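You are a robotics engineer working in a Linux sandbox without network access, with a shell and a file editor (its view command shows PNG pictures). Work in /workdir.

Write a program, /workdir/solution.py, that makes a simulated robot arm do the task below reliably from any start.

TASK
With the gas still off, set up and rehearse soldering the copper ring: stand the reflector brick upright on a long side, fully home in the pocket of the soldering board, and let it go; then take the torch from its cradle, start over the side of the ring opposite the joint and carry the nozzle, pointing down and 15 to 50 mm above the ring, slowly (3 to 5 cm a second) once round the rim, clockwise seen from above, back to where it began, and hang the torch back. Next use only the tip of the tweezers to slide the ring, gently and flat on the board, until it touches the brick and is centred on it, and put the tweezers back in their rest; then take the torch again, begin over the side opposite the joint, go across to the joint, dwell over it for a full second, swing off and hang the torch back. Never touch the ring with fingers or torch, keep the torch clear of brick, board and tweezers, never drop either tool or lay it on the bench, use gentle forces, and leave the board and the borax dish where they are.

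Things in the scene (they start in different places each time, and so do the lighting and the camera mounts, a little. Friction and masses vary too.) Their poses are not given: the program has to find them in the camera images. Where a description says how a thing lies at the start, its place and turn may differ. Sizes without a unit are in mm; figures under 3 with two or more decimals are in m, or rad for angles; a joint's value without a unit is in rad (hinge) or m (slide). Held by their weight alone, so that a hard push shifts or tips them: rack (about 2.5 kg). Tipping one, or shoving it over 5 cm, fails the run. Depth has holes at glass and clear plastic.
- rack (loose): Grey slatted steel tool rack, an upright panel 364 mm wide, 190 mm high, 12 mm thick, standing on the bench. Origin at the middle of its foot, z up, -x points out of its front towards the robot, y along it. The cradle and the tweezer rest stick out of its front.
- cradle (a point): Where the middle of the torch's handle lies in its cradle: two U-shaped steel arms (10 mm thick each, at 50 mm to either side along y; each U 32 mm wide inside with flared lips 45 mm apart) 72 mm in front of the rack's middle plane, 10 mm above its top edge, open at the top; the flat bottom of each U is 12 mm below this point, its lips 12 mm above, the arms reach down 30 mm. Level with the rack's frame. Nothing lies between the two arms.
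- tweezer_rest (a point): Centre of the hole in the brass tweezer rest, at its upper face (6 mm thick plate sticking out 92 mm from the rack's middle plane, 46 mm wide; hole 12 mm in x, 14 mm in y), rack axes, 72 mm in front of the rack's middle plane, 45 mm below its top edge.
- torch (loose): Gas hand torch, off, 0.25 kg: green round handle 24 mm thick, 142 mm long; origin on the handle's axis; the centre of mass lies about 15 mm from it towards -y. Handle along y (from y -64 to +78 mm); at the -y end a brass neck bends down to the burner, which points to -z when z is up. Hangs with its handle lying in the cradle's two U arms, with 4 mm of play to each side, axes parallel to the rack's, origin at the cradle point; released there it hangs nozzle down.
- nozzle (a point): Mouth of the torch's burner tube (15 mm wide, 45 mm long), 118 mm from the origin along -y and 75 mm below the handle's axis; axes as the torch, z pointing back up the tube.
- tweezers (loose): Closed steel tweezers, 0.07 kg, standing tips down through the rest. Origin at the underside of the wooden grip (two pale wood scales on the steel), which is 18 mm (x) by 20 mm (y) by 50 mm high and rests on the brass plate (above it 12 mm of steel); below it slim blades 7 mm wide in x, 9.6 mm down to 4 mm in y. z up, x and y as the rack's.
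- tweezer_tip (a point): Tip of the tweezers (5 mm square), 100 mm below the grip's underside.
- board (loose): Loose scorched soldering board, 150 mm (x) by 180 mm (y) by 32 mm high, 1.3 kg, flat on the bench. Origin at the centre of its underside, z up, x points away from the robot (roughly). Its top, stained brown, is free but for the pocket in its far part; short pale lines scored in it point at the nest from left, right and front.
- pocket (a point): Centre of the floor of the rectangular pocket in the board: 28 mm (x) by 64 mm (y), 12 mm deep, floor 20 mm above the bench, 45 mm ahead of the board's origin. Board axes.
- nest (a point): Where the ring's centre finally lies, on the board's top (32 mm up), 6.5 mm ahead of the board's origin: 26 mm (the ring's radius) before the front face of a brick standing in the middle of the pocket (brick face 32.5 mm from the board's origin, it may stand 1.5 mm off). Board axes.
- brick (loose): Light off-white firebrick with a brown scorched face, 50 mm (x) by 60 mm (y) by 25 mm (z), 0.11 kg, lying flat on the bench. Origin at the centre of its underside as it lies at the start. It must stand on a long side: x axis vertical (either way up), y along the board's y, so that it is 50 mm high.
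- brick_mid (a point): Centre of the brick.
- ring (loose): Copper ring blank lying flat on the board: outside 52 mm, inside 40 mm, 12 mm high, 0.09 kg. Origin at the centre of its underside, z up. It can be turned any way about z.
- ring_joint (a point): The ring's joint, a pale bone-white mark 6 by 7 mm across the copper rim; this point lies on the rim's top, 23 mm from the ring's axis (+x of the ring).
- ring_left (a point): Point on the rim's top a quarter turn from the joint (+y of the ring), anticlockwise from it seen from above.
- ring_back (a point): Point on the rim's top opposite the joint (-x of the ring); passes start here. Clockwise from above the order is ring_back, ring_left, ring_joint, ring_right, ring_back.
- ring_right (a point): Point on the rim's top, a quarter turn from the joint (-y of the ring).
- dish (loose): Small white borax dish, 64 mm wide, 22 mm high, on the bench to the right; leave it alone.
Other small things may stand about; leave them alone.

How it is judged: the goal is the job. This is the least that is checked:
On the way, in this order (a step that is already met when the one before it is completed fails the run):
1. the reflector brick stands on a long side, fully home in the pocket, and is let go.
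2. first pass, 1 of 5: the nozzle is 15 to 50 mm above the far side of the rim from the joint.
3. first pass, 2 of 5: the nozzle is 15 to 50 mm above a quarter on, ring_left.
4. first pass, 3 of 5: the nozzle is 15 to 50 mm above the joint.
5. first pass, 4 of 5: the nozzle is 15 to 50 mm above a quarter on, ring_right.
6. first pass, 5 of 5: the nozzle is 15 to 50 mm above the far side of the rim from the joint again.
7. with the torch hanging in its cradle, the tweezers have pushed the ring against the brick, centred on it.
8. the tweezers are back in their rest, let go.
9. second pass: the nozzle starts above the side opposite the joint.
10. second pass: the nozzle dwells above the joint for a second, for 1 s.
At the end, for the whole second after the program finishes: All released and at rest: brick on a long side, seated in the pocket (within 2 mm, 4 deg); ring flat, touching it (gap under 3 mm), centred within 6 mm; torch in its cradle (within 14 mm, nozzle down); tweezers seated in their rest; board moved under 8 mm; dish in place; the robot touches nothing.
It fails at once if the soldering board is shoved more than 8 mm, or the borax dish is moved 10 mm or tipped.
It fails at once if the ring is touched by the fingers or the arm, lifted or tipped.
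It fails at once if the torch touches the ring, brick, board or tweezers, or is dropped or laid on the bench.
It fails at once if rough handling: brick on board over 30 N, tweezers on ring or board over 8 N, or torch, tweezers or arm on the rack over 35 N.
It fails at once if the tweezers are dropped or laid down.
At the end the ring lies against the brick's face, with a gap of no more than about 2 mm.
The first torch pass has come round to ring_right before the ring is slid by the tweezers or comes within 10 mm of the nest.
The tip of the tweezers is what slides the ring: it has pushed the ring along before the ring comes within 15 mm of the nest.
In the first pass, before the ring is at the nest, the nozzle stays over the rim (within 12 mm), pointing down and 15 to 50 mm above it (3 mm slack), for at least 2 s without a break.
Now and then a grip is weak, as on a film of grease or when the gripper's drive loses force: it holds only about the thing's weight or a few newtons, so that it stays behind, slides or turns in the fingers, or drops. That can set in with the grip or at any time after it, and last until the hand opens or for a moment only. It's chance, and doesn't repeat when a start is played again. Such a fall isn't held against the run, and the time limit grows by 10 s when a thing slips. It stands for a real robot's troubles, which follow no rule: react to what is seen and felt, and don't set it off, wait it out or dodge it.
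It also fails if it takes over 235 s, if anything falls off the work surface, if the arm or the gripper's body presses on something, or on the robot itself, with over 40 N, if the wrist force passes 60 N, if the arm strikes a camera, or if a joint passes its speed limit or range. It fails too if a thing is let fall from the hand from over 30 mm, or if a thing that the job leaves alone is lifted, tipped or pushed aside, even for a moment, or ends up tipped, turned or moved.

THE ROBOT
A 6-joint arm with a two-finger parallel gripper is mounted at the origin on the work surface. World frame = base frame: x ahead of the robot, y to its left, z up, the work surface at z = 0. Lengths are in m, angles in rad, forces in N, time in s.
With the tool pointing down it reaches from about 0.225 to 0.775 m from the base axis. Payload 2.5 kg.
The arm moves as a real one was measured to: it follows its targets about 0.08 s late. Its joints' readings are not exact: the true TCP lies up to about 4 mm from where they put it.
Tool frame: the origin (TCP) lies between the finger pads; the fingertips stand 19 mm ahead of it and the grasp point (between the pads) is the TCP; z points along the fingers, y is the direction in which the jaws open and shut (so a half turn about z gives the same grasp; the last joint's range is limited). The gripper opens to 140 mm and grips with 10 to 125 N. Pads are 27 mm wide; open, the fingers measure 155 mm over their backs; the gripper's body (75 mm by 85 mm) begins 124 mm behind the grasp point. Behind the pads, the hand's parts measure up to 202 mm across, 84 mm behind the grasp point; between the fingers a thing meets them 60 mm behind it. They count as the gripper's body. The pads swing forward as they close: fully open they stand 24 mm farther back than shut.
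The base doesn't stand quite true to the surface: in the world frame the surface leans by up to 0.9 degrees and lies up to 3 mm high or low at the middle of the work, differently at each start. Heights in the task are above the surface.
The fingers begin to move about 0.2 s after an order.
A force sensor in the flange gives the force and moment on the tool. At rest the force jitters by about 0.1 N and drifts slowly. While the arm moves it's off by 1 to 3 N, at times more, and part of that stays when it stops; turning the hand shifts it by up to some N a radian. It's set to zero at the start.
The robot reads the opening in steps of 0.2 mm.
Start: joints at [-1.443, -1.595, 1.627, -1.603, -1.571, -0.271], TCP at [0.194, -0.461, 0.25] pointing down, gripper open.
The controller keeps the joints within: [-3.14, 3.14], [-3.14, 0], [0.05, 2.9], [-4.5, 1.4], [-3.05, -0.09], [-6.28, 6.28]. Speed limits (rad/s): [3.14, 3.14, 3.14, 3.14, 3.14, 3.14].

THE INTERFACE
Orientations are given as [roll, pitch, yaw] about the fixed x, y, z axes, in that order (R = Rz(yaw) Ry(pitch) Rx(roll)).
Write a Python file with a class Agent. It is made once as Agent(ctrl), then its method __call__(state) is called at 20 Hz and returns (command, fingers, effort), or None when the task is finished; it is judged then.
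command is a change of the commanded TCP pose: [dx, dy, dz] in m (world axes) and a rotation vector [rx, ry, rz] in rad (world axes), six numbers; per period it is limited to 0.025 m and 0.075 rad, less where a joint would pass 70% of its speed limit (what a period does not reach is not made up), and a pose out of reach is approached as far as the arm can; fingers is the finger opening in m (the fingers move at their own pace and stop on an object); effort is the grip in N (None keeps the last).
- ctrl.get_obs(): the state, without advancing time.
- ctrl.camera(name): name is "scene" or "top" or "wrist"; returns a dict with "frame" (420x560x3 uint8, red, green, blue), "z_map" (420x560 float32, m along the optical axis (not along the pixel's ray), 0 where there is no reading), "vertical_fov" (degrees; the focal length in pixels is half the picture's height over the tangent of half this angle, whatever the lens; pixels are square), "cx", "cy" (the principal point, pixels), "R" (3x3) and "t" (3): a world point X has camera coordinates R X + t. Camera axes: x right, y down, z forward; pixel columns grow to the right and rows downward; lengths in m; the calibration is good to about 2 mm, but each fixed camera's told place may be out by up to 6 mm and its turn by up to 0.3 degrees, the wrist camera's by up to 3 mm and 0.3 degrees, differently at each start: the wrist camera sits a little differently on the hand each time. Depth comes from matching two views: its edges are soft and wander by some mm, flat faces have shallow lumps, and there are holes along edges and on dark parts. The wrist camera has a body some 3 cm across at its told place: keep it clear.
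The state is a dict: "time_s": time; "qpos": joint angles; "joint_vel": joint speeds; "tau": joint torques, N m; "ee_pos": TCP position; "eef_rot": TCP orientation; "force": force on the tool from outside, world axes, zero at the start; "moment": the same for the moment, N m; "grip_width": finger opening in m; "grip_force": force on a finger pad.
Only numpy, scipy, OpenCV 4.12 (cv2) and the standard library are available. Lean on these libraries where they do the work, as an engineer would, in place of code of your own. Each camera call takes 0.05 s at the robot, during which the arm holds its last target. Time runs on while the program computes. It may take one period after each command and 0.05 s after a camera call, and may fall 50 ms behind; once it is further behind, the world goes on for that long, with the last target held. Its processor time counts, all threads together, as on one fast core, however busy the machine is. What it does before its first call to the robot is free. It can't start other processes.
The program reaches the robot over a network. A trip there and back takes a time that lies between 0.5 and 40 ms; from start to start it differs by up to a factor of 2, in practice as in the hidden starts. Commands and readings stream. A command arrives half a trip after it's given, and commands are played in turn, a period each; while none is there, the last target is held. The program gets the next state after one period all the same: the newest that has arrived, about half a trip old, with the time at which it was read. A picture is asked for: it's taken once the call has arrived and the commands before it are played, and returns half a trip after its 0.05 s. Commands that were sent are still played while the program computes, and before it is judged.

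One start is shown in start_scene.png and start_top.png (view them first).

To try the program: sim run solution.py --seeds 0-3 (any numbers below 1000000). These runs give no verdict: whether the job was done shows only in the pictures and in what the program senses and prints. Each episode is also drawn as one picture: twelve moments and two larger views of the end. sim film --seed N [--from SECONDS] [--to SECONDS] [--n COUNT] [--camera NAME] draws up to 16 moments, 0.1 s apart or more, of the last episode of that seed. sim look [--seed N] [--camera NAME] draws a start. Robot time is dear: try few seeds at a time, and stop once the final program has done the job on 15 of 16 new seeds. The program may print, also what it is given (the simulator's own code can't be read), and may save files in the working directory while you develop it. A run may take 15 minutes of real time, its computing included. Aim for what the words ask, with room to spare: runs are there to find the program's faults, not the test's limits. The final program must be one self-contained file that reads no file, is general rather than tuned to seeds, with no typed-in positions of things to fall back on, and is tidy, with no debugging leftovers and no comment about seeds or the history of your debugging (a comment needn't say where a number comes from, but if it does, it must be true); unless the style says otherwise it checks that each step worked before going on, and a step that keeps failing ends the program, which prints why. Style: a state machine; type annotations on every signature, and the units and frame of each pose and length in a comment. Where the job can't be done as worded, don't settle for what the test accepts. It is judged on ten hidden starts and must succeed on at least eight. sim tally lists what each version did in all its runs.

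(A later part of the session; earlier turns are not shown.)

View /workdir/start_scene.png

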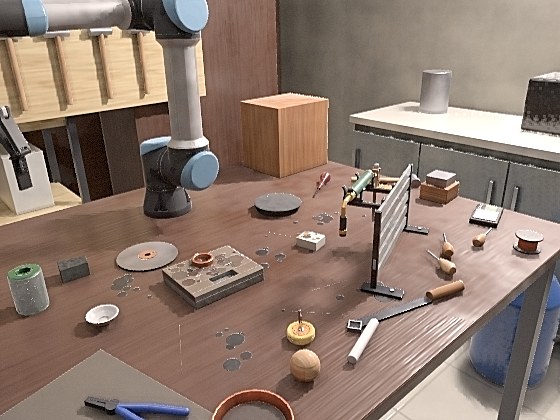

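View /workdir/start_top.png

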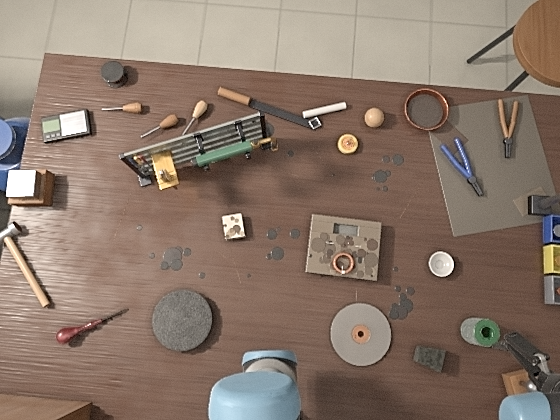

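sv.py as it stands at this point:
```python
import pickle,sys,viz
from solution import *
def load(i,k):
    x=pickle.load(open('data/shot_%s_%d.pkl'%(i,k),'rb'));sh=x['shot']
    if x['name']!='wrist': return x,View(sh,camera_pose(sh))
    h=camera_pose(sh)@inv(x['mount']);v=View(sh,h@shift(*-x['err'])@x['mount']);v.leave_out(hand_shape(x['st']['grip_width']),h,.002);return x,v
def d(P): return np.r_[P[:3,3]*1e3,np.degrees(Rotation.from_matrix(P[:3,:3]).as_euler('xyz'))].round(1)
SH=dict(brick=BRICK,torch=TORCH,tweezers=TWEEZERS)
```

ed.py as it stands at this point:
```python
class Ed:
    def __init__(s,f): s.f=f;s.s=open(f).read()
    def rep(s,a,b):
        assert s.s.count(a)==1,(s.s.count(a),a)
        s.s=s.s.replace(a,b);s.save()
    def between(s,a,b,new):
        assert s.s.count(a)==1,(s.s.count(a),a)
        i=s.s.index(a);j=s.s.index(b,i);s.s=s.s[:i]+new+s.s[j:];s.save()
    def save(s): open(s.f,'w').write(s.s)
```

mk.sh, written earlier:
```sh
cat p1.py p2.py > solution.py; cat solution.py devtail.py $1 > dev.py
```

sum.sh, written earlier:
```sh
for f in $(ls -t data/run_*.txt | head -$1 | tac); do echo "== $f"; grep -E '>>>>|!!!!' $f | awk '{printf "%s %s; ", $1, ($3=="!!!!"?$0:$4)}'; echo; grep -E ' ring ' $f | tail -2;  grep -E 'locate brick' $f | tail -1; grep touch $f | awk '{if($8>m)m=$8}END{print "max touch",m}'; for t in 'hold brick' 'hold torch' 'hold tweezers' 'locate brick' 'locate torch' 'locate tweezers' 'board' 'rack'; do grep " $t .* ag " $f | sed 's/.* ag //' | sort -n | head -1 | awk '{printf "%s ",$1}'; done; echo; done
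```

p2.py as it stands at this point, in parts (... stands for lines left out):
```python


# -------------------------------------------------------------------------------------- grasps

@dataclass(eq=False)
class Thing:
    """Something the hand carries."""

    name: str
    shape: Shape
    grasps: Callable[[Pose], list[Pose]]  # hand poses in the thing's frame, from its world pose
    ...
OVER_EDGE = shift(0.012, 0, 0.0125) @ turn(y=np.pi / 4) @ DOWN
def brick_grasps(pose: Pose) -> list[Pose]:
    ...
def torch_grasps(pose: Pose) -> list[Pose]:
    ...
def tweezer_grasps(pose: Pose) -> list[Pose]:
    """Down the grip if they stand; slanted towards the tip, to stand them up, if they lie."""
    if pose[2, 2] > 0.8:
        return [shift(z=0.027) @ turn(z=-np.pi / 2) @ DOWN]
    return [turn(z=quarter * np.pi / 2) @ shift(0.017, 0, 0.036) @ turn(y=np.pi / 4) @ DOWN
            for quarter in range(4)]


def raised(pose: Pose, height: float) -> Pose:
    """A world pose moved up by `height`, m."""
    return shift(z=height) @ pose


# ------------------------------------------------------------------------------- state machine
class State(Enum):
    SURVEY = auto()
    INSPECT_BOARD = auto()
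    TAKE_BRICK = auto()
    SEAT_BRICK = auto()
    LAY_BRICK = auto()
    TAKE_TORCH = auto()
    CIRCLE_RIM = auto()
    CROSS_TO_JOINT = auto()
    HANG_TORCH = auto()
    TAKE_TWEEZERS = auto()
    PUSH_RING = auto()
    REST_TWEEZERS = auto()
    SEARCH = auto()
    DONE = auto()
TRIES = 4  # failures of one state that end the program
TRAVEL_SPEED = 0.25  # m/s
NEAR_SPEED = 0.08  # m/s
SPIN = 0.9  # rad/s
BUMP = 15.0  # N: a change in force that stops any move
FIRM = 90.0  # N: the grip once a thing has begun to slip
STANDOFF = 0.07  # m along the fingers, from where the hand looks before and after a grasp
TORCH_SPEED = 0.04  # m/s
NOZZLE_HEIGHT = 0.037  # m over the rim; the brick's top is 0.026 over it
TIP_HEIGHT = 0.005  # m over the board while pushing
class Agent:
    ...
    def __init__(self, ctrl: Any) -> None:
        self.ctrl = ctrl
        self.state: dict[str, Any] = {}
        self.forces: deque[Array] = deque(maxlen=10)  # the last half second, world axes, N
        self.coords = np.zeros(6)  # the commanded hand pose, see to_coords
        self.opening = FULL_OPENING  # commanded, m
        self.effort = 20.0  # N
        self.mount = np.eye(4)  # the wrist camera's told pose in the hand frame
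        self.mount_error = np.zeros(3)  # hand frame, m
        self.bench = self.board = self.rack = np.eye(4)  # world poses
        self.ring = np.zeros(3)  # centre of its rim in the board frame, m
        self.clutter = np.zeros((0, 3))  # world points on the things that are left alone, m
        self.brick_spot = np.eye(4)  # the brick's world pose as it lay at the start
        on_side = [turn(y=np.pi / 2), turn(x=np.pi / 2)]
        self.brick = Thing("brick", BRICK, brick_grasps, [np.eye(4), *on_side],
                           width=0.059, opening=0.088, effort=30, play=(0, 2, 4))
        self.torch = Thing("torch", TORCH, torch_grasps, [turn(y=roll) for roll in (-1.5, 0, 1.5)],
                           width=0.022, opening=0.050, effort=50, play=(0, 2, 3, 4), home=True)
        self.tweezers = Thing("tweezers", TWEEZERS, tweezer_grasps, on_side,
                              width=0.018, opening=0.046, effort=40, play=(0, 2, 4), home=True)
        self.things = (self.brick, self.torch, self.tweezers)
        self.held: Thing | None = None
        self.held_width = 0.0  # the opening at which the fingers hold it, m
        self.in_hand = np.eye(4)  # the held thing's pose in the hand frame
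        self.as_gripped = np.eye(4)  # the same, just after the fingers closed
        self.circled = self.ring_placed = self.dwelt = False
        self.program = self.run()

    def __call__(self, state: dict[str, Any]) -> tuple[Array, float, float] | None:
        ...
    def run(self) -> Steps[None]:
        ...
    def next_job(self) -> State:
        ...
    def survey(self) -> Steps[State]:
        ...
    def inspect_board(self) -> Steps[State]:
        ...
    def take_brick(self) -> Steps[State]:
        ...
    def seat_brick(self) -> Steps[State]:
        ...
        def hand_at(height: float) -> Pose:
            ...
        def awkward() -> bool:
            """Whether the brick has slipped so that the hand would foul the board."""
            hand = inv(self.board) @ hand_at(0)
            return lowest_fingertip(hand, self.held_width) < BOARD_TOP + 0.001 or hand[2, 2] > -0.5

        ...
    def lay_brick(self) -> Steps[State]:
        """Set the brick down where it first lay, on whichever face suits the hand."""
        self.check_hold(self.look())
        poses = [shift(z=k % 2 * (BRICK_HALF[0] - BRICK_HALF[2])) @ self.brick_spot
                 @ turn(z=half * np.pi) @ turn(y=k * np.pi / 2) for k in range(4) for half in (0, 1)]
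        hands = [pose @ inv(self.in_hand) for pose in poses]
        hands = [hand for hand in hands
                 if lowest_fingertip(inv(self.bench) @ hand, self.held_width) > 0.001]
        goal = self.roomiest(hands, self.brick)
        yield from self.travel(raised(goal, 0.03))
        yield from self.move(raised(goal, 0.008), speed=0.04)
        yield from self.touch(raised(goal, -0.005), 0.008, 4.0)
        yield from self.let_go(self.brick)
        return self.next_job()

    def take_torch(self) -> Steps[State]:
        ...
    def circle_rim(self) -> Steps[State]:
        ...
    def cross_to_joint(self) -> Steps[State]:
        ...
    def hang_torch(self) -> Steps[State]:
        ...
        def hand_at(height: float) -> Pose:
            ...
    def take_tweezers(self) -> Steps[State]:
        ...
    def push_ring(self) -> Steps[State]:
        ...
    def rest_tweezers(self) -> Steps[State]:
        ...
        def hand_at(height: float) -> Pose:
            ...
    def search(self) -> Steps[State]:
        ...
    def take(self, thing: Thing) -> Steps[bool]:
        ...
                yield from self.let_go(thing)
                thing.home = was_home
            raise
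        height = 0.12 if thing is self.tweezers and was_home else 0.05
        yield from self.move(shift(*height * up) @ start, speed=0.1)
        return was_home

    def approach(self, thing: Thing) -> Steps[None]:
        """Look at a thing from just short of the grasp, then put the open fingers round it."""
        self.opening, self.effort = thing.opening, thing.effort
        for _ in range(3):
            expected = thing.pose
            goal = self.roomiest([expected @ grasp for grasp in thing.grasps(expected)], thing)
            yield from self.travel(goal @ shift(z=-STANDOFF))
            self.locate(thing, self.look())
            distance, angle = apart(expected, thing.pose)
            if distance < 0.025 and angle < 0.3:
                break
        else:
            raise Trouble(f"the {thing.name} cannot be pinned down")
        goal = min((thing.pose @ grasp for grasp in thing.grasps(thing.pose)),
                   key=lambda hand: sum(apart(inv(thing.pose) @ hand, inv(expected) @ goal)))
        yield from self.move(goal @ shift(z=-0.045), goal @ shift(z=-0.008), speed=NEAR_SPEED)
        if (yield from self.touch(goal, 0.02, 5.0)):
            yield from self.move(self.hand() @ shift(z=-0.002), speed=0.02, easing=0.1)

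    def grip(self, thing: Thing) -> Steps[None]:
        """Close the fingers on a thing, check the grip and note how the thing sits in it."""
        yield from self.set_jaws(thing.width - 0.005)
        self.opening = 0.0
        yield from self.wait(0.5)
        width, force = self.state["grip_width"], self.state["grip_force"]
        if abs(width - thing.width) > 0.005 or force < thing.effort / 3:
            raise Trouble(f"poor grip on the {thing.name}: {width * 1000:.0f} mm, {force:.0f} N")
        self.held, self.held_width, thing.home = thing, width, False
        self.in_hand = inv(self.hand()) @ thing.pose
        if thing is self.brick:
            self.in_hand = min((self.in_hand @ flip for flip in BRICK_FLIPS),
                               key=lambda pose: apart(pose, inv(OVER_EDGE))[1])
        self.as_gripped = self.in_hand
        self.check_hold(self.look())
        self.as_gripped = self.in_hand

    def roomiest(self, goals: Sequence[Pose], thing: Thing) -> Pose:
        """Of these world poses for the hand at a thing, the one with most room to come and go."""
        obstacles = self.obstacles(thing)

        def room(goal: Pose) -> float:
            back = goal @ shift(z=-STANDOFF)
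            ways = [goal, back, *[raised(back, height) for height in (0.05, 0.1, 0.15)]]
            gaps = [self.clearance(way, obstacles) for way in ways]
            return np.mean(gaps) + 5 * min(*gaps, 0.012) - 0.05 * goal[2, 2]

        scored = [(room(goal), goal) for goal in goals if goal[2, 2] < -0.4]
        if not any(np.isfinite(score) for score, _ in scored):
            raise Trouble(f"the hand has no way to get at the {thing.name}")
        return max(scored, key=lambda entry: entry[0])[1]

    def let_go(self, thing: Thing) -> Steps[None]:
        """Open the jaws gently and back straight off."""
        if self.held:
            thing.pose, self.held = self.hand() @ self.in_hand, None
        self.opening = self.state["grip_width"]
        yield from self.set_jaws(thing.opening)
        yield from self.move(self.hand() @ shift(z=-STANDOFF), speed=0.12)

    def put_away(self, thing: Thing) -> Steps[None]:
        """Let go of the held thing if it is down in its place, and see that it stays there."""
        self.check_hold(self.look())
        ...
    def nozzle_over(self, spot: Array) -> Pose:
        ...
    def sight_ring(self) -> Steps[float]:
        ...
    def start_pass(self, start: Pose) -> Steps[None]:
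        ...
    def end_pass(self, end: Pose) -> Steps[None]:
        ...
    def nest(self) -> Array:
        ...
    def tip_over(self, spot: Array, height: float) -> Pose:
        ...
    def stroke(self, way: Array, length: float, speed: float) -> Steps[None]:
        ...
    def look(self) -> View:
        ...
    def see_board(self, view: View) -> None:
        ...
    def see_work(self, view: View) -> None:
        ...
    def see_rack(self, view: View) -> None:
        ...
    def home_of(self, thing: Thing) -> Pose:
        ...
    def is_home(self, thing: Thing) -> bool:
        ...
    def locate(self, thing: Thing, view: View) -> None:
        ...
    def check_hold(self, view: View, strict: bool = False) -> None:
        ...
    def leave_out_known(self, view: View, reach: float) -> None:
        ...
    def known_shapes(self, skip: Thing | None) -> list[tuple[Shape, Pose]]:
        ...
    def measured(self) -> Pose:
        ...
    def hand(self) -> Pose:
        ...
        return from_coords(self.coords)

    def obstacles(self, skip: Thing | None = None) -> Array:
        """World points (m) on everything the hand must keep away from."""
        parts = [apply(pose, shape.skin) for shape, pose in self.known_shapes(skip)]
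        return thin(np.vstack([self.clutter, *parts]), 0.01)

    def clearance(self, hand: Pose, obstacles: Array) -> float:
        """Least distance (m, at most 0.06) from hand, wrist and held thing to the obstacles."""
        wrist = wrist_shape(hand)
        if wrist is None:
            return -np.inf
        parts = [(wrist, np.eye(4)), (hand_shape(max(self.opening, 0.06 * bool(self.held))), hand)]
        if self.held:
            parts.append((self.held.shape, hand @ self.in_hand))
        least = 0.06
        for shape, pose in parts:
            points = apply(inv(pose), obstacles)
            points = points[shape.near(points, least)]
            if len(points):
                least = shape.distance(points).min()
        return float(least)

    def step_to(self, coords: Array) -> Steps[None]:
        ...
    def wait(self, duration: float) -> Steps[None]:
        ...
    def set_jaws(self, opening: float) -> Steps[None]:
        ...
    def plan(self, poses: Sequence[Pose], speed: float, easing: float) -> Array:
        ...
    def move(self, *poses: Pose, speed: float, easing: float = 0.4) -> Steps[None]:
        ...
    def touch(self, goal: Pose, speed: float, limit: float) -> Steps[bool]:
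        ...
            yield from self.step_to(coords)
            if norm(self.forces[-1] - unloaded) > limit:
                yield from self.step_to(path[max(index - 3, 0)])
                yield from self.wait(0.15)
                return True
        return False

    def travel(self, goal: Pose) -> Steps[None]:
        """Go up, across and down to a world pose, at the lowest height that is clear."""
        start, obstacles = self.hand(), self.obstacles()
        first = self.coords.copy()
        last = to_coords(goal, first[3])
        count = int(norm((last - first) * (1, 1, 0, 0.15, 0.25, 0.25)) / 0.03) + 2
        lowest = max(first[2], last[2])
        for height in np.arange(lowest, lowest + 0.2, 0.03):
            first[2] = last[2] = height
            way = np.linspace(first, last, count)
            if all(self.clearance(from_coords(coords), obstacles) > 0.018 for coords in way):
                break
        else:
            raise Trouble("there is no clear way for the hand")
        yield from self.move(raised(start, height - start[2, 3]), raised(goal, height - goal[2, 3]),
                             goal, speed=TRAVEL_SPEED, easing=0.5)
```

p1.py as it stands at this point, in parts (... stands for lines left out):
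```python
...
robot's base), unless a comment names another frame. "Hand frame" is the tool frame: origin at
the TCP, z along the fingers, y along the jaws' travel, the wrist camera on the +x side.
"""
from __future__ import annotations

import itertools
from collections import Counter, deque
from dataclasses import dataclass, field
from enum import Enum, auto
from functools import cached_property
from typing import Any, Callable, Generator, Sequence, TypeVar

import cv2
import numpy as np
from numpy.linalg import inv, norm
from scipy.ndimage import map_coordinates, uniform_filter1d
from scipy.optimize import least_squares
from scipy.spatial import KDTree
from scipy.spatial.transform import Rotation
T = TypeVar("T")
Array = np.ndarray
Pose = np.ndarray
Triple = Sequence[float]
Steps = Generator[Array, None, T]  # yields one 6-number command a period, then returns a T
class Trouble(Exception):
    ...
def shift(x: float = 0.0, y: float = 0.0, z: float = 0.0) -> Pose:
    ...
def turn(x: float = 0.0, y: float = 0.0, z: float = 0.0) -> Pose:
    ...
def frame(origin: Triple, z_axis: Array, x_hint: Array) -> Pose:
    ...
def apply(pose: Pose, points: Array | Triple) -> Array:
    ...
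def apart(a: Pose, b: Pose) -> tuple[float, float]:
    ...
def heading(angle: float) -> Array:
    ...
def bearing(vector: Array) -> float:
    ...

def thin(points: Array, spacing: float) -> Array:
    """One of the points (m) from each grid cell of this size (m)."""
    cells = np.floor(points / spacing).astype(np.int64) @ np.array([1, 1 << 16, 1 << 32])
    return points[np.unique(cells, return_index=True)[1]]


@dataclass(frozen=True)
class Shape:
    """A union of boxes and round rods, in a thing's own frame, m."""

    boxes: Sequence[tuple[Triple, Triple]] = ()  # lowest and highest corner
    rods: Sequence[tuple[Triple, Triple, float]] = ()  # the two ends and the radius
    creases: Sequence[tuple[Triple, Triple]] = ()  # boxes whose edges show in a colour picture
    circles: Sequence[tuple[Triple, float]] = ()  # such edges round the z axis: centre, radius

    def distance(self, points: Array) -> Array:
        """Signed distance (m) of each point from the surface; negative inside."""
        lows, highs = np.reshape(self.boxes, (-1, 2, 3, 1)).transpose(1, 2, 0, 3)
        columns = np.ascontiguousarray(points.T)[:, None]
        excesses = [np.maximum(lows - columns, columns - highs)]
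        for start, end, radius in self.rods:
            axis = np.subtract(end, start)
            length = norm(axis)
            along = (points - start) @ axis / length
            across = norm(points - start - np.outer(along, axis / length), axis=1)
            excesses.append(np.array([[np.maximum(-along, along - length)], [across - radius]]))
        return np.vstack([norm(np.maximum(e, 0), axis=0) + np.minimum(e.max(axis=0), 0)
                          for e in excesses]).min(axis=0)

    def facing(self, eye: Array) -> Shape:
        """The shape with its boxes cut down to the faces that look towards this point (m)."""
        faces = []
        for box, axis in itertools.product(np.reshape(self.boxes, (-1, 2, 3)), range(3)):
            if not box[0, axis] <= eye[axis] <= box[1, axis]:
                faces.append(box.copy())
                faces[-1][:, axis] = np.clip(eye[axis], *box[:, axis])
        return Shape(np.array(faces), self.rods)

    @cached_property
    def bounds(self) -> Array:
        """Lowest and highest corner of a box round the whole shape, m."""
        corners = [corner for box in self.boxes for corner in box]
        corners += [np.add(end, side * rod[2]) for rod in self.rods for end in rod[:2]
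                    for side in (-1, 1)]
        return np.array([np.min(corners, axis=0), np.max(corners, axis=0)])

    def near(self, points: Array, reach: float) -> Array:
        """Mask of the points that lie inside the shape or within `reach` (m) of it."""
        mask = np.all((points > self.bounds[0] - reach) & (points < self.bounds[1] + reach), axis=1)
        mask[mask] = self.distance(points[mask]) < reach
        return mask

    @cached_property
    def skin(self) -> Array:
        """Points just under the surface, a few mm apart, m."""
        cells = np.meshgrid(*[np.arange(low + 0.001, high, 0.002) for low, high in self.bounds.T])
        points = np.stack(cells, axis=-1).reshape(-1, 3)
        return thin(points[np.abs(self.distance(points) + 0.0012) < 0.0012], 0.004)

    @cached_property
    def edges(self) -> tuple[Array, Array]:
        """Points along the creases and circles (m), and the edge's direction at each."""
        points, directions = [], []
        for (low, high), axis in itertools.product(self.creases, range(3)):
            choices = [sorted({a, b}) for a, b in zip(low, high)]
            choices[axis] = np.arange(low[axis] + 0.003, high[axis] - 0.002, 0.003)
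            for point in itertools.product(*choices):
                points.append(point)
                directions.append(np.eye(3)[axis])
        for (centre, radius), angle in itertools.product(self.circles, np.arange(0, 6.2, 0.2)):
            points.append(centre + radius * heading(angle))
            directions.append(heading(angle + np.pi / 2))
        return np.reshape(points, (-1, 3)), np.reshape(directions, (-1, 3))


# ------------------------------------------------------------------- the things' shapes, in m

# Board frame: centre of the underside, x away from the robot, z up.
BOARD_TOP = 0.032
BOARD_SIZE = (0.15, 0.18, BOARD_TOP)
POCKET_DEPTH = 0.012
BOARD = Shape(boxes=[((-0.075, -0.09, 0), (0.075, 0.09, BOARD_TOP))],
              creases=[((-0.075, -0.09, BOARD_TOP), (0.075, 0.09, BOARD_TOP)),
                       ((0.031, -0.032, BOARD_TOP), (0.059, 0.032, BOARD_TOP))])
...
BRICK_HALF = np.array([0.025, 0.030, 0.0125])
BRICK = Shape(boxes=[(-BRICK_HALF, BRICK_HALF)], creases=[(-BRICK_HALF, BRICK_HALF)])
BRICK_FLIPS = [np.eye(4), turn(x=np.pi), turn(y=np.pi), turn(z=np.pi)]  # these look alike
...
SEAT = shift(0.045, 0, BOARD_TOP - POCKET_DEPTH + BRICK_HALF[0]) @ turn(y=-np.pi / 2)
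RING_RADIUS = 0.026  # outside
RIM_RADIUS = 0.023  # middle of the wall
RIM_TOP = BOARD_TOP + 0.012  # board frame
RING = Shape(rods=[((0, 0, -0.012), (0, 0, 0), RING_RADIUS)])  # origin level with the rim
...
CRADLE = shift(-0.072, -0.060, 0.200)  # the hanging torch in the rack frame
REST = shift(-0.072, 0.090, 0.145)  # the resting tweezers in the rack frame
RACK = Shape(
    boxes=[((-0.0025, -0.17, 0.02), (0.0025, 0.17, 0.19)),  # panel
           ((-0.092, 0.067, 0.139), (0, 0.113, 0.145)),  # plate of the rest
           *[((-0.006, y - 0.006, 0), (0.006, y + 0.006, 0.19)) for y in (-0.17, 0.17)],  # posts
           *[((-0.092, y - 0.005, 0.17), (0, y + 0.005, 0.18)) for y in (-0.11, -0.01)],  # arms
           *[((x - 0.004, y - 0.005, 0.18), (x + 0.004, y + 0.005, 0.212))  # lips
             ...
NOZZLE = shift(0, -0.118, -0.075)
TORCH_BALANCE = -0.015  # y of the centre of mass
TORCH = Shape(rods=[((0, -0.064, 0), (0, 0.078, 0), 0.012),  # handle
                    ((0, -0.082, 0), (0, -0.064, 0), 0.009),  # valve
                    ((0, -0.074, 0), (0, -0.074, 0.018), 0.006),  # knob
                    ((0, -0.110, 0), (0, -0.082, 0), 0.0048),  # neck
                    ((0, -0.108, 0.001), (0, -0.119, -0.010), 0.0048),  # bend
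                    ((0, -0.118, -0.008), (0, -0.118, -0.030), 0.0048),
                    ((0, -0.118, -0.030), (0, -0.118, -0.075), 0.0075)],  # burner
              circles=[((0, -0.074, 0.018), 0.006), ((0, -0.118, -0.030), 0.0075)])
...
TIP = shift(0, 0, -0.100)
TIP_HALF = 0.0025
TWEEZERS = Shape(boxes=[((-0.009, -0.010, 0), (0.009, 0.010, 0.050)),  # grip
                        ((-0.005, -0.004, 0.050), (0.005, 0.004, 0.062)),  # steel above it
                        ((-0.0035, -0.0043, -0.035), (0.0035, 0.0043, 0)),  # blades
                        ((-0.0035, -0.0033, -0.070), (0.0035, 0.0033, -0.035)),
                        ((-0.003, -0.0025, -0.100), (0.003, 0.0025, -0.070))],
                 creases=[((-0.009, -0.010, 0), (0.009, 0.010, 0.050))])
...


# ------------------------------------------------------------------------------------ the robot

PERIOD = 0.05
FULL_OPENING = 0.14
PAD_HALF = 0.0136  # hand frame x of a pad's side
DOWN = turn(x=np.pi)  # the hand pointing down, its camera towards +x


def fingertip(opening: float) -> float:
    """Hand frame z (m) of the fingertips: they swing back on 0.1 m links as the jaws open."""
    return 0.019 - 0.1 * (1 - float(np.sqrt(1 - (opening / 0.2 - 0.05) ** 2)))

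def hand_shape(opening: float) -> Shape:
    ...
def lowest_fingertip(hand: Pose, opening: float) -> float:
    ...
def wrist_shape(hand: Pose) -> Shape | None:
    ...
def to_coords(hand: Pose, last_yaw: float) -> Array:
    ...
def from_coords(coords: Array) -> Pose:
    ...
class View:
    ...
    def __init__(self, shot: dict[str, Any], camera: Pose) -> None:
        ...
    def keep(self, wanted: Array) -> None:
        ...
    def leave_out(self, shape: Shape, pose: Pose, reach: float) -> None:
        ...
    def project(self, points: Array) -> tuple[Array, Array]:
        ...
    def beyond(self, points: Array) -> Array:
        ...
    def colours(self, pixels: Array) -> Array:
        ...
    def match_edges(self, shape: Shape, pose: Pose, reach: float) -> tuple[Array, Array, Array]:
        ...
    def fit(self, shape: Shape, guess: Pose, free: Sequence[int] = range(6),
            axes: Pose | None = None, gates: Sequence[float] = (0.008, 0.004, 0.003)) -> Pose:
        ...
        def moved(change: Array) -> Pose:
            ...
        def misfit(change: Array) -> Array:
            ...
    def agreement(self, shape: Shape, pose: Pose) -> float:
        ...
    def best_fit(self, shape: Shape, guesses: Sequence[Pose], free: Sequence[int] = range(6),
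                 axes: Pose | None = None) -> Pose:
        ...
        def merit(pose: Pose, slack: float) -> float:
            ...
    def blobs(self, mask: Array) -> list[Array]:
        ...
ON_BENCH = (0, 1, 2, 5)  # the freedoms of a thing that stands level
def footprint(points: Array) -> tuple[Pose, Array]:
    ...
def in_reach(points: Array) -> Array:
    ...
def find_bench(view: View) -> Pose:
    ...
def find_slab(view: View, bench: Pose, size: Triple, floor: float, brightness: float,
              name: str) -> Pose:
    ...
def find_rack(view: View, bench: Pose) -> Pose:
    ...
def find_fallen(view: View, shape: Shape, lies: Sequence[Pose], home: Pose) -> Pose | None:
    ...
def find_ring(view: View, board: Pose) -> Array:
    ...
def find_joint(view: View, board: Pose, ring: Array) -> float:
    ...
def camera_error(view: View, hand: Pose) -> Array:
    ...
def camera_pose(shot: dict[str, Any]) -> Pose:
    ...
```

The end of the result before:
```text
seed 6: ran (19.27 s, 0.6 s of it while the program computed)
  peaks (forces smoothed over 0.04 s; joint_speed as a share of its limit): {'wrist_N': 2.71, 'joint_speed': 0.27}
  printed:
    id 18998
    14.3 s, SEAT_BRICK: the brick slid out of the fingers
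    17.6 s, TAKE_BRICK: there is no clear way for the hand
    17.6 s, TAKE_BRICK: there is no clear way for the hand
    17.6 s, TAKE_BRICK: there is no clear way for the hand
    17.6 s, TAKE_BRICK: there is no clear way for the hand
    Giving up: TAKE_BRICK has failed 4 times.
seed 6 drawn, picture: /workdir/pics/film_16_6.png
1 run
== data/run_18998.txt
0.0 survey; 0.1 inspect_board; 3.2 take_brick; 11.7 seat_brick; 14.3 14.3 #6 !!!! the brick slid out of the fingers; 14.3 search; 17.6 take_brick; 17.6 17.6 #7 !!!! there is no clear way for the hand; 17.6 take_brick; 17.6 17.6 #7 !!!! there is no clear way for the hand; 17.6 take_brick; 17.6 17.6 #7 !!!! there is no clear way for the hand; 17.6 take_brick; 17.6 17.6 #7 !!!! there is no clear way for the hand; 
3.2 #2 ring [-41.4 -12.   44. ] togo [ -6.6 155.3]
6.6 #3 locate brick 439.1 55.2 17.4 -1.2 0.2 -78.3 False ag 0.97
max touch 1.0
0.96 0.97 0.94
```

```bash
cd /workdir; python3 - <<'E'
from sv import *
x,v=load(18998,7);y,_=load(18998,8);print(d(y['poses']['brick']),d(y['hand']),d(y['board']))
im=viz.up(viz.rgb(x['shot']),2)
for q in v.project(apply(y['poses']['brick'],BRICK.edges[0]))[0]: cv2.circle(im,tuple(((q+.5)*2-.5).round().astype(int)),1,(255,0,0),-1)
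cv2.imwrite('m.png',im)
for g in brick_grasps(None): h=y['poses']['brick']@g;print(d(h),h[2,2],wrist_shape(h) is None,wrist_shape(h@shift(z=-.07)) is None,apply(h,(0,0,-.3946)))
E
```

View /workdir/m.png

```text
[486.6  40.6  13.1   0.3   1.1  17.6] [431.4 -53.7 300.  180.    0.    0. ] [469.  -87.    1.2   0.1   1.2   9.5]
[ 498.3   44.2   25.4 -179.6   46.1   17.9] -0.6937755036223474 False False [0.7696 0.1287 0.2992]
[497.8  44.2   0.4   0.4 -43.9  17.3] 0.720174977520743 True True [ 0.7584  0.1281 -0.2838]
[ 474.9   36.9    0.9   -0.4  -46.1 -162.1] 0.6937755036223475 False True [ 0.2036 -0.0476 -0.2729]
[ 475.4   36.9   25.9  179.6   43.9 -162.7] -0.720174977520743 True True [ 0.2148 -0.047   0.31  ]
```

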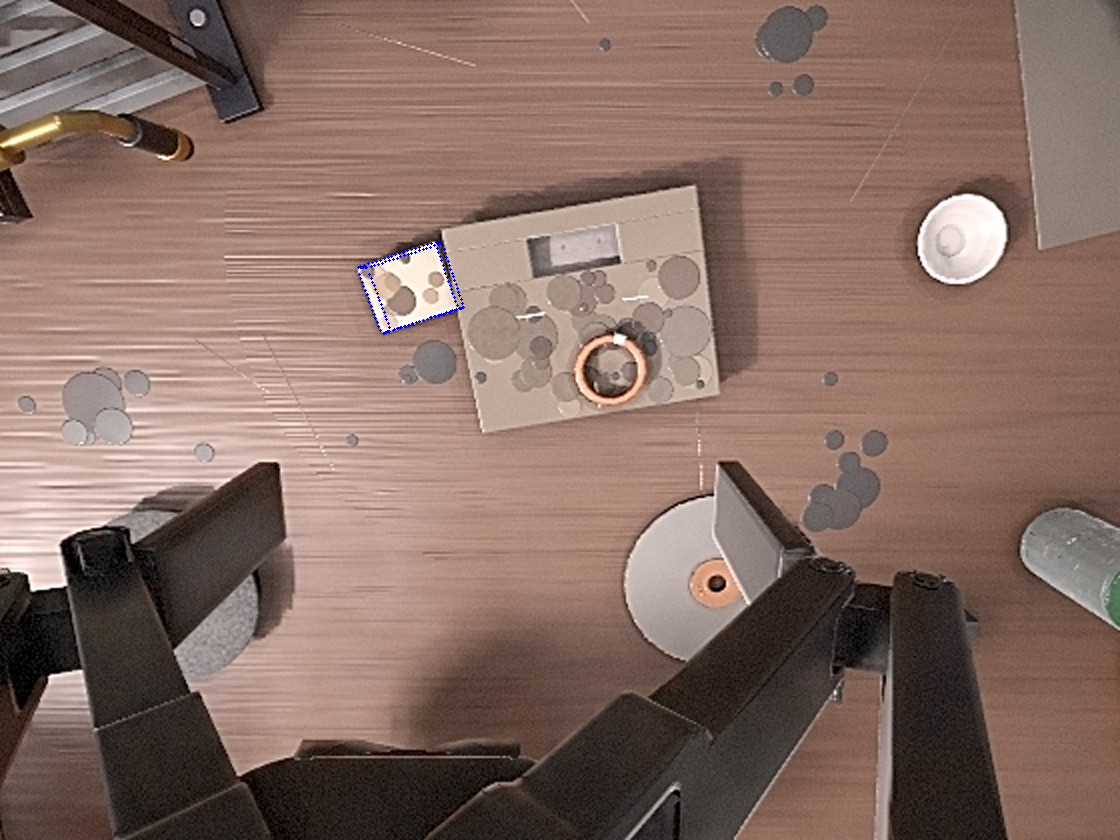

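```bash
cd /workdir; python3 - <<'E'
from ed import *
e=Ed('p2.py')
e.between("@dataclass(eq=False)","def raised(",'''@dataclass(frozen=True)
class Grasp:
    """One way to hold a thing."""

    hand: Pose  # in the thing's frame
    width: float  # between the pads, m
    handicap: float = 0.0  # m of room that it must offer over a first-choice grasp

    @property
    def opening(self) -> float:
        """Of the jaws on the way in and out, m."""
        return self.width + 0.026


@dataclass(eq=False)
class Thing:
    """Something the hand carries."""

    name: str
    shape: Shape
    grasps: Callable[[Pose], list[Grasp]]  # from its world pose
    lies: Sequence[Pose]  # the turns in which it can come to rest on a level surface
    effort: float  # N
    play: Sequence[int]  # the hand frame freedoms in which it can slip between the pads
    pose: Pose = field(default_factory=shift)  # world frame, where last seen or let go
    home: bool = False  # in its pocket, cradle or rest
    lost: bool = False


def brick_grasps(pose: Pose) -> list[Grasp]:
    """First choice: slanted over a long edge, so that a quarter turn stands the brick up.

    The others are for a brick that has fallen awkwardly and may have to be laid out afresh.
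    """
    across = turn(z=np.pi / 2) @ DOWN
    grasps = [Grasp(shift(0.012, 0, 0.0125) @ turn(y=np.pi / 4) @ DOWN, 0.06),
              Grasp(shift(0.012) @ turn(y=np.pi / 2) @ DOWN, 0.06),
              Grasp(shift(0.012) @ turn(y=np.pi / 2) @ across, 0.025, 0.006),
              Grasp(shift(z=0.009) @ DOWN, 0.06, 0.011),
              Grasp(shift(z=0.009) @ across, 0.05, 0.011)]
    if abs(pose[2, 1]) > 0.7:  # it stands on a short side
        grasps = [Grasp(shift(0, 0.017, 0.013) @ turn(x=-np.pi / 4) @ across, 0.05)]
    return [replace(grasp, hand=flip @ grasp.hand) for grasp in grasps for flip in BRICK_FLIPS]


def torch_grasps(pose: Pose) -> list[Grasp]:
    """From above, the camera over the neck: deep if the torch hangs, shallow if it lies."""
    roll = turn(y=np.arctan2(pose[2, 0], pose[2, 2]))
    spots = [(TORCH_BALANCE, -0.008)]  # y and z of the TCP, m
    if pose[2, 3] < 0.15:
        spots = [(y, 0.0105) for y in (TORCH_BALANCE, 0.005, 0.025)]
    return [Grasp(roll @ shift(0, y, z) @ turn(z=-np.pi / 2) @ DOWN, 0.024, (y - TORCH_BALANCE) / 8)
            for y, z in spots]


def tweezer_grasps(pose: Pose) -> list[Grasp]:
    """Down the grip if they stand; slanted towards the tip, to stand them up, if they lie."""
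    if pose[2, 2] > 0.8:
        return [Grasp(shift(z=0.027) @ turn(z=-np.pi / 2) @ DOWN, 0.018)]
    side = int(np.round(bearing(pose[2, :3]) / (np.pi / 2)))  # the one that faces up
    return [Grasp(turn(z=side * np.pi / 2) @ shift(0.017, 0, z) @ turn(y=np.radians(slant)) @ DOWN,
                  0.018 if side % 2 else 0.02, handicap)
            for slant, z, handicap in ((45, 0.036, 0), (60, 0.032, 0.004), (75, 0.028, 0.008))]


''')
e.between("        self.brick = Thing(","        self.things =",'''        self.brick = Thing("brick", BRICK, brick_grasps, [np.eye(4), *on_side], 30, (0, 2, 4))
        self.torch = Thing("torch", TORCH, torch_grasps, [turn(y=roll) for roll in (-1.5, 0, 1.5)],
                           50, (0, 2, 3, 4), home=True)
        self.tweezers = Thing("tweezers", TWEEZERS, tweezer_grasps, on_side, 40, (0, 2, 4),
                              home=True)
''')
e.rep('''        self.held_width = 0.0  # the opening at which the fingers hold it, m
''','''        self.grasp = Grasp(np.eye(4), 0.0)  # the one in use, or last used
''')
e.rep("lowest_fingertip(hand, self.held_width)","lowest_fingertip(hand, self.grasp.width)")
e.between("        poses = [shift(z=k % 2","        yield from self.travel(raised(goal, 0.03))",'''        yaw = bearing((inv(self.bench) @ self.brick_spot)[:3, 0])
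        x, y, _ = apply(inv(self.bench), self.brick_spot[:3, 3])
        goals = [self.bench @ shift(x, y, BRICK_HALF[0 if side % 2 else 2]) @ turn(z=yaw + about)
                 @ turn(y=side * np.pi / 2) @ inv(self.in_hand)
                 for side in range(4) for about in (0, np.pi)]
        goal = goals[self.roomiest([(goal, self.grasp) for goal in goals], self.brick)]
''')
e.between("    def approach(","    def let_go(",'''    def approach(self, thing: Thing) -> Steps[None]:
        """Look at a thing from just short of the grasp, then put the open fingers round it."""
        for _ in range(3):
            expected, grasps = thing.pose, thing.grasps(thing.pose)
            self.grasp = grasps[self.roomiest([(expected @ g.hand, g) for g in grasps], thing)]
            self.opening, self.effort = self.grasp.opening, thing.effort
            yield from self.travel(expected @ self.grasp.hand @ shift(z=-STANDOFF))
            self.locate(thing, self.look())
            distance, angle = apart(expected, thing.pose)
            if distance < 0.02 and angle < 0.25:
                break
        else:
            raise Trouble(f"the {thing.name} cannot be pinned down")
        self.grasp = min(thing.grasps(thing.pose),
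                         key=lambda grasp: sum(apart(grasp.hand, self.grasp.hand)))
        goal = thing.pose @ self.grasp.hand
        yield from self.move(goal @ shift(z=-0.045), goal @ shift(z=-0.008), speed=NEAR_SPEED)
        if (yield from self.touch(goal, 0.02, 5.0)):
            yield from self.move(self.hand() @ shift(z=-0.002), speed=0.02, easing=0.1)

    def grip(self, thing: Thing) -> Steps[None]:
        """Close the fingers on a thing, check the grip and note how the thing sits in it."""
        yield from self.set_jaws(self.grasp.width - 0.005)
        self.opening = 0.0
        yield from self.wait(0.4)
        width, force = self.state["grip_width"], self.state["grip_force"]
        if abs(width + PAD_GIVE - self.grasp.width) > 0.004 or force < thing.effort / 2:
            raise Trouble(f"poor grip on the {thing.name}: {width * 1000:.0f} mm, {force:.0f} N")
        self.held, thing.home = thing, False
        self.in_hand = inv(self.hand()) @ thing.pose
        if thing is self.brick:  # name its sides so that the wrist ends up above and in front
            self.in_hand = min((self.in_hand @ flip for flip in BRICK_FLIPS),
                               key=lambda pose: pose[2, 0] + 0.3 * pose[2, 2] + 0.1 * pose[0, 2])
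        self.as_gripped = self.in_hand
        self.check_hold(self.look())
        self.as_gripped = self.in_hand

    def roomiest(self, options: Sequence[tuple[Pose, Grasp]], thing: Thing) -> int:
        """Which of these world poses for the hand at a thing has most room to come and go."""
        obstacles = self.obstacles(thing)

        def room(goal: Pose, grasp: Grasp) -> float:
            over_bench = lowest_fingertip(inv(self.bench) @ goal, grasp.width)
            if goal[2, 2] > -0.4 or over_bench < -0.003:
                return -np.inf
            back = goal @ shift(z=-STANDOFF)
            ways = [goal, back, *[raised(back, height) for height in (0.04, 0.08, 0.12)]]
            gaps = [self.clearance(way, grasp.opening, obstacles) for way in ways]
            return (min(*gaps, over_bench + 0.01, 0.012) + 0.1 * np.mean(gaps)
                    - 0.002 * goal[2, 2] - grasp.handicap)

        rooms = [room(goal, grasp) for goal, grasp in options]
        if max(rooms) == -np.inf:
            raise Trouble(f"the hand has no way to get at the {thing.name}")
        return int(np.argmax(rooms))

''')
e.rep("yield from self.set_jaws(thing.opening)","yield from self.set_jaws(self.grasp.opening)")
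e.rep("*parts]), 0.01)","*parts]), 0.006)")
e.rep("def clearance(self, hand: Pose, obstacles: Array)","def clearance(self, hand: Pose, opening: float, obstacles: Array)")
e.rep("hand_shape(max(self.opening, 0.06 * bool(self.held)))","hand_shape(opening)")
e.between("    def travel(","XXXX" if False else "goal, speed=TRAVEL_SPEED, easing=0.5)",'''    def travel(self, goal: Pose) -> Steps[None]:
        """Go up, across and down to a world pose, no higher than it takes to stay clear."""
        start, obstacles = self.hand(), self.obstacles()
        opening = max(self.opening, self.state["grip_width"])
        ends = [(end[:3, 3], self.clearance(end, opening, obstacles)) for end in (start, goal)]

        def route(height: float) -> list[Pose]:
            return [raised(end, max(height - end[2, 3], 0)) for end in (start, goal)] + [goal]

        def shortfall(hand: Pose) -> float:
            """Clearance lacking, m; less is asked near an end that is itself tight."""
            wanted = min(0.025, *[gap + 0.3 * norm(hand[:3, 3] - place) for place, gap in ends])
            return wanted - self.clearance(hand, opening, obstacles)

        shortfalls: dict[float, float] = {}
        for height in np.arange(min(start[2, 3], goal[2, 3]), 0.45, 0.03):
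            path = self.plan(route(height), TRAVEL_SPEED, 0.5)
            shortfalls[height] = max(shortfall(from_coords(coords)) for coords in path[::2])
            if shortfalls[height] < 0.003:
                break
        height = min(shortfalls, key=shortfalls.get)
        if not shortfalls[height] < 0.02:
            raise Trouble("there is no clear way for the hand")
        yield from self.move(*route(height), ''')
e.rep("*route(height), goal, speed=","*route(height), speed=")
e=Ed('p1.py')
e.rep("import dataclass, field\n","import dataclass, field, replace\n")
e.rep("DOWN = turn","PAD_GIVE = 0.0015  # by which the opening reads short of a gripped thing's width\nDOWN = turn")
E
rm data/shot_*; sh mk.sh inj1.py; sim run dev.py --seeds 6; sh sum.sh 1
```

```text
seed 6: ran (48.02 s, 1.08 s of it while the program computed)
  peaks (forces smoothed over 0.04 s; joint_speed as a share of its limit): {'wrist_N': 10.5, 'joint_speed': 0.36}
  printed:
    id 18998
    13.4 s, SEAT_BRICK: the brick slid out of the fingers
    42.6 s, SEAT_BRICK: the arm did not get to where it was sent
    44.7 s, SEAT_BRICK: the arm did not get to where it was sent
    46.6 s, SEAT_BRICK: the arm did not get to where it was sent
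    Giving up: SEAT_BRICK has failed 4 times.
seed 6 drawn, picture: /workdir/pics/film_17_6.png
1 run
== data/run_18998.txt
0.0 survey; 0.1 inspect_board; 2.8 take_brick; 10.8 seat_brick; 13.4 13.4 #6 !!!! the brick slid out of the fingers; 13.4 search; 15.8 take_brick; 23.5 seat_brick; 23.5 lay_brick; 30.8 take_brick; 38.6 seat_brick; 42.6 42.6 #16 !!!! the arm did not get to where it was sent; 42.6 seat_brick; 44.7 44.7 #17 !!!! the arm did not get to where it was sent; 44.7 seat_brick; 46.6 46.6 #18 !!!! the arm did not get to where it was sent; 
2.8 #2 ring [-41.5 -12.   44. ] togo [ -6.6 155.3]
33.6 #13 locate brick 431.5 57.6 15.0 -0.5 0.0 -76.2 False ag 0.95
max touch 10.6
0.92 0.95 0.94
```

```bash
cd /workdir; tail -32 data/run_18998.txt; python3 - <<'E'
from sv import *
L=pickle.load(open('data/run_18998.pkl','rb'))
for st,c,cur,h in L[::4]:
    if 38<st['time_s']<45: print(round(st['time_s'],2),st['qpos'].round(2),((st['ee_pos']-c[:3])*1e3).round(1),c.round(3),st['force'].round(1))
E
```

View /workdir/pics/film_17_6.png

```text
7.8 #3 touch False left 0.0 peak 0.9 end [ 0.4 -0.4  0.4]
9.1 #4 hold brick 0.4 -0.0 17.4 -180.0 45.0 0.0 ag 0.92 w 58.6 f 30
9.8 #5 hold brick 0.5 -0.0 17.6 -180.0 45.1 0.0 ag 0.95 w 58.6 f 30
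10.8 #5 >>>> seat_brick
10.8 #6 hold brick 0.4 -0.0 17.7 -180.0 45.1 0.0 ag 0.95 w 58.6 f 30
12.4 #6 INJECT
13.4 #6 !!!! the brick slid out of the fingers
13.4 #6 >>>> search
15.8 #7 >>>> take_brick
18.5 #8 locate brick 497.1 39.8 14.1 -0.4 1.1 5.4 False ag 0.98
20.6 #8 touch False left 0.0 peak 0.9 end [-0.6  0.3  0.1]
21.9 #9 hold brick -0.1 -0.0 8.9 179.5 0.0 -90.0 ag 0.97 w 48.8 f 30
22.5 #10 hold brick 0.0 -0.0 12.8 179.9 0.0 -90.0 ag 0.97 w 45.8 f 91
23.5 #10 >>>> seat_brick
23.5 #11 hold brick 0.2 -0.0 12.7 -179.9 0.0 -90.0 ag 0.97 w 45.8 f 91
23.5 #11 >>>> lay_brick
23.5 #12 hold brick 0.2 -0.0 12.7 -179.8 -0.0 -90.0 ag 0.97 w 45.8 f 91
28.8 #12 touch True left 6.2 peak 10.6 end [-0.  -0.4 -1. ]
30.8 #12 >>>> take_brick
33.6 #13 locate brick 431.5 57.6 15.0 -0.5 0.0 -76.2 False ag 0.95
35.6 #13 touch False left 0.0 peak 1.5 end [1.  0.5 0.2]
37.0 #14 hold brick 0.3 0.0 17.5 180.0 45.1 0.0 ag 0.93 w 58.6 f 30
37.6 #15 hold brick 0.4 -0.0 17.8 180.0 44.8 0.0 ag 0.95 w 58.6 f 30
38.6 #15 >>>> seat_brick
38.6 #16 hold brick 0.3 -0.0 17.7 180.0 44.8 0.0 ag 0.96 w 58.6 f 30
42.6 #16 !!!! the arm did not get to where it was sent
42.6 #16 >>>> seat_brick
42.6 #17 hold brick 0.1 -0.0 17.8 180.0 45.0 0.0 ag 0.96 w 58.6 f 30
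44.7 #17 !!!! the arm did not get to where it was sent
44.7 #17 >>>> seat_brick
44.7 #18 hold brick 0.2 -0.0 17.8 180.0 44.9 0.0 ag 0.95 w 58.6 f 30
46.6 #18 !!!! the arm did not get to where it was sent
38.05 [-0.6  -1.31  1.95 -1.56 -1.09 -5.72] [-0.2  0.  -6.9] [0.435 0.046 0.058 4.95  0.762 0.194] [-0.   0.1  1.9]
38.25 [-0.6  -1.34  1.92 -1.51 -1.09 -5.72] [-0.  -0.1 -4.7] [0.435 0.046 0.074 4.95  0.762 0.194] [0.1 0.7 2.2]
38.45 [-0.6  -1.35  1.91 -1.49 -1.09 -5.72] [ 0.1 -0.1 -0.3] [0.435 0.046 0.077 4.95  0.762 0.194] [0.2 0.3 2.8]
38.84 [-0.6  -1.35  1.91 -1.49 -1.09 -5.72] [-0.  -0.  -0.2] [0.435 0.046 0.078 4.95  0.762 0.194] [0.2 0.4 2.4]
39.04 [-0.6  -1.35  1.9  -1.47 -1.09 -5.72] [-0.2  0.1 -7.5] [0.435 0.046 0.091 4.95  0.761 0.194] [0.  1.1 0. ]
39.24 [-0.61 -1.39  1.86 -1.4  -1.09 -5.73] [ -0.5   1.  -11.8] [0.436 0.044 0.125 4.97  0.753 0.181] [0.6 0.3 2.4]
39.44 [-0.61 -1.45  1.85 -1.39 -1.09 -5.79] [-1.5  3.  -1.9] [0.44  0.037 0.137 5.06  0.715 0.124] [-0.1  0.4  3.3]
39.64 [-0.63 -1.5   1.89 -1.46 -1.08 -5.9 ] [-1.9  3.5 -0.1] [0.446 0.027 0.137 5.178 0.665 0.049] [-0.7 -0.1  2.3]
39.84 [-0.65 -1.55  1.94 -1.54 -1.08 -6.01] [-1.9  3.5 -0.1] [ 0.451  0.016  0.137  5.296  0.615 -0.026] [-1.3  0.7  2.9]
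40.04 [-0.67 -1.6   1.99 -1.63 -1.07 -6.12] [-1.9  3.5 -0.1] [ 0.456  0.006  0.137  5.415  0.565 -0.102] [-0.8  0.8  3. ]
40.24 [-0.68 -1.65  2.04 -1.72 -1.07 -6.24] [-1.9  3.5 -0.1] [ 0.462 -0.004  0.137  5.533  0.515 -0.177] [-2.   1.1  3.3]
40.44 [-0.66 -1.69  2.1  -1.86 -1.06 -6.28] [ 7.5 15.2 -0.2] [ 0.467 -0.014  0.137  5.651  0.465 -0.252] [-3.4  0.5  2. ]
40.64 [-0.6  -1.72  2.15 -2.03 -1.07 -6.28] [21.1 34.1 -0.2] [ 0.472 -0.024  0.137  5.77   0.415 -0.327] [-2.   0.7  0.5]
40.84 [-0.55 -1.74  2.21 -2.21 -1.1  -6.28] [33.  52.8 -0.2] [ 0.478 -0.034  0.137  5.888  0.365 -0.403] [-3.7  0.5  0.8]
41.04 [-0.49 -1.75  2.27 -2.41 -1.14 -6.28] [43.6 71.7 -0.2] [ 0.483 -0.044  0.137  6.007  0.315 -0.478] [-2.7  0.8 -1.2]
41.24 [-0.42 -1.73  2.32 -2.62 -1.19 -6.28] [53.1 91.6 -0.3] [ 0.488 -0.054  0.137  6.125  0.265 -0.553] [-3.8 -0.1 -1. ]
41.44 [-0.34 -1.7   2.37 -2.84 -1.27 -6.28] [ 61.6 113.3  -0.3] [ 0.494 -0.064  0.137  6.243  0.215 -0.628] [-2.9 -0.6 -0.9]
41.64 [-0.24 -1.64  2.41 -3.06 -1.37 -6.28] [ 68.6 137.7   0.3] [ 0.499 -0.074  0.137  6.36   0.165 -0.703] [-3.1 -1.3 -2.3]
41.84 [-0.15 -1.54  2.44 -3.28 -1.48 -6.28] [ 73.9 158.9   7.1] [ 0.502 -0.081  0.122  6.436  0.133 -0.751] [-2.3  0.2 -1.9]
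42.04 [-0.12 -1.45  2.47 -3.42 -1.51 -6.28] [ 75.4 165.    3.7] [ 0.503 -0.082  0.104  6.447  0.128 -0.758] [-3.2 -1.2 -3.3]
42.24 [-0.12 -1.43  2.47 -3.44 -1.52 -6.28] [ 75.6 165.   -0.3] [ 0.503 -0.082  0.103  6.447  0.128 -0.758] [-3.4 -0.2 -2.2]
42.44 [-0.12 -1.43  2.47 -3.44 -1.52 -6.28] [ 75.6 164.9  -0.2] [ 0.503 -0.082  0.103  6.447  0.128 -0.758] [-2.9 -0.6 -2.2]
42.64 [-0.12 -1.43  2.47 -3.44 -1.52 -6.28] [ 75.6 164.9  -0.2] [ 0.503 -0.082  0.103  6.447  0.128 -0.758] [-3.2 -0.7 -2.4]
42.96 [-0.12 -1.44  2.47 -3.43 -1.52 -6.28] [ 0.2  0.5 -4.2] [ 0.578  0.083  0.109  6.188 -0.038 -0.835] [-2.8 -0.7 -3. ]
43.16 [-0.12 -1.5   2.46 -3.36 -1.52 -6.28] [ 4.8 16.6 -6.3] [ 0.571  0.067  0.128  6.213 -0.022 -0.827] [-2.  -0.4 -2.5]
43.36 [-0.12 -1.57  2.47 -3.28 -1.51 -6.28] [12.4 57.5 -0.2] [ 0.552  0.025  0.133  6.278  0.02  -0.807] [-1.5 -1.1 -2.8]
43.56 [-0.13 -1.62  2.49 -3.24 -1.52 -6.28] [ 18.2 103.7   0. ] [ 0.531 -0.02   0.133  6.35   0.066 -0.785] [-2.6 -0.4 -3.1]
43.76 [-0.12 -1.66  2.51 -3.2  -1.52 -6.28] [ 23.1 147.6   2.5] [ 0.512 -0.062  0.129  6.417  0.109 -0.764] [-2.8  0.4 -2.2]
43.96 [-0.12 -1.65  2.54 -3.24 -1.52 -6.28] [ 22.2 167.4   7.1] [ 0.503 -0.081  0.111  6.446  0.127 -0.755] [-3.1 -1.1 -2.7]
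44.16 [-0.12 -1.6   2.56 -3.3  -1.52 -6.28] [ 20.9 168.5   0.9] [ 0.503 -0.082  0.103  6.447  0.128 -0.755] [-2.8 -1.1 -2.6]
44.36 [-0.12 -1.6   2.56 -3.3  -1.52 -6.28] [ 21.  168.5  -0. ] [ 0.503 -0.082  0.103  6.447  0.128 -0.755] [-3.  -0.7 -2.9]
44.56 [-0.12 -1.6   2.56 -3.3  -1.52 -6.28] [ 21.  168.5   0. ] [ 0.503 -0.082  0.103  6.447  0.128 -0.755] [-2.8 -0.5 -2.7]
44.87 [-0.12 -1.6   2.56 -3.3  -1.52 -6.28] [-0.  -0.  -0.9] [ 0.524  0.087  0.104  6.181 -0.04  -0.771] [-2.6 -0.8 -3.1]
```

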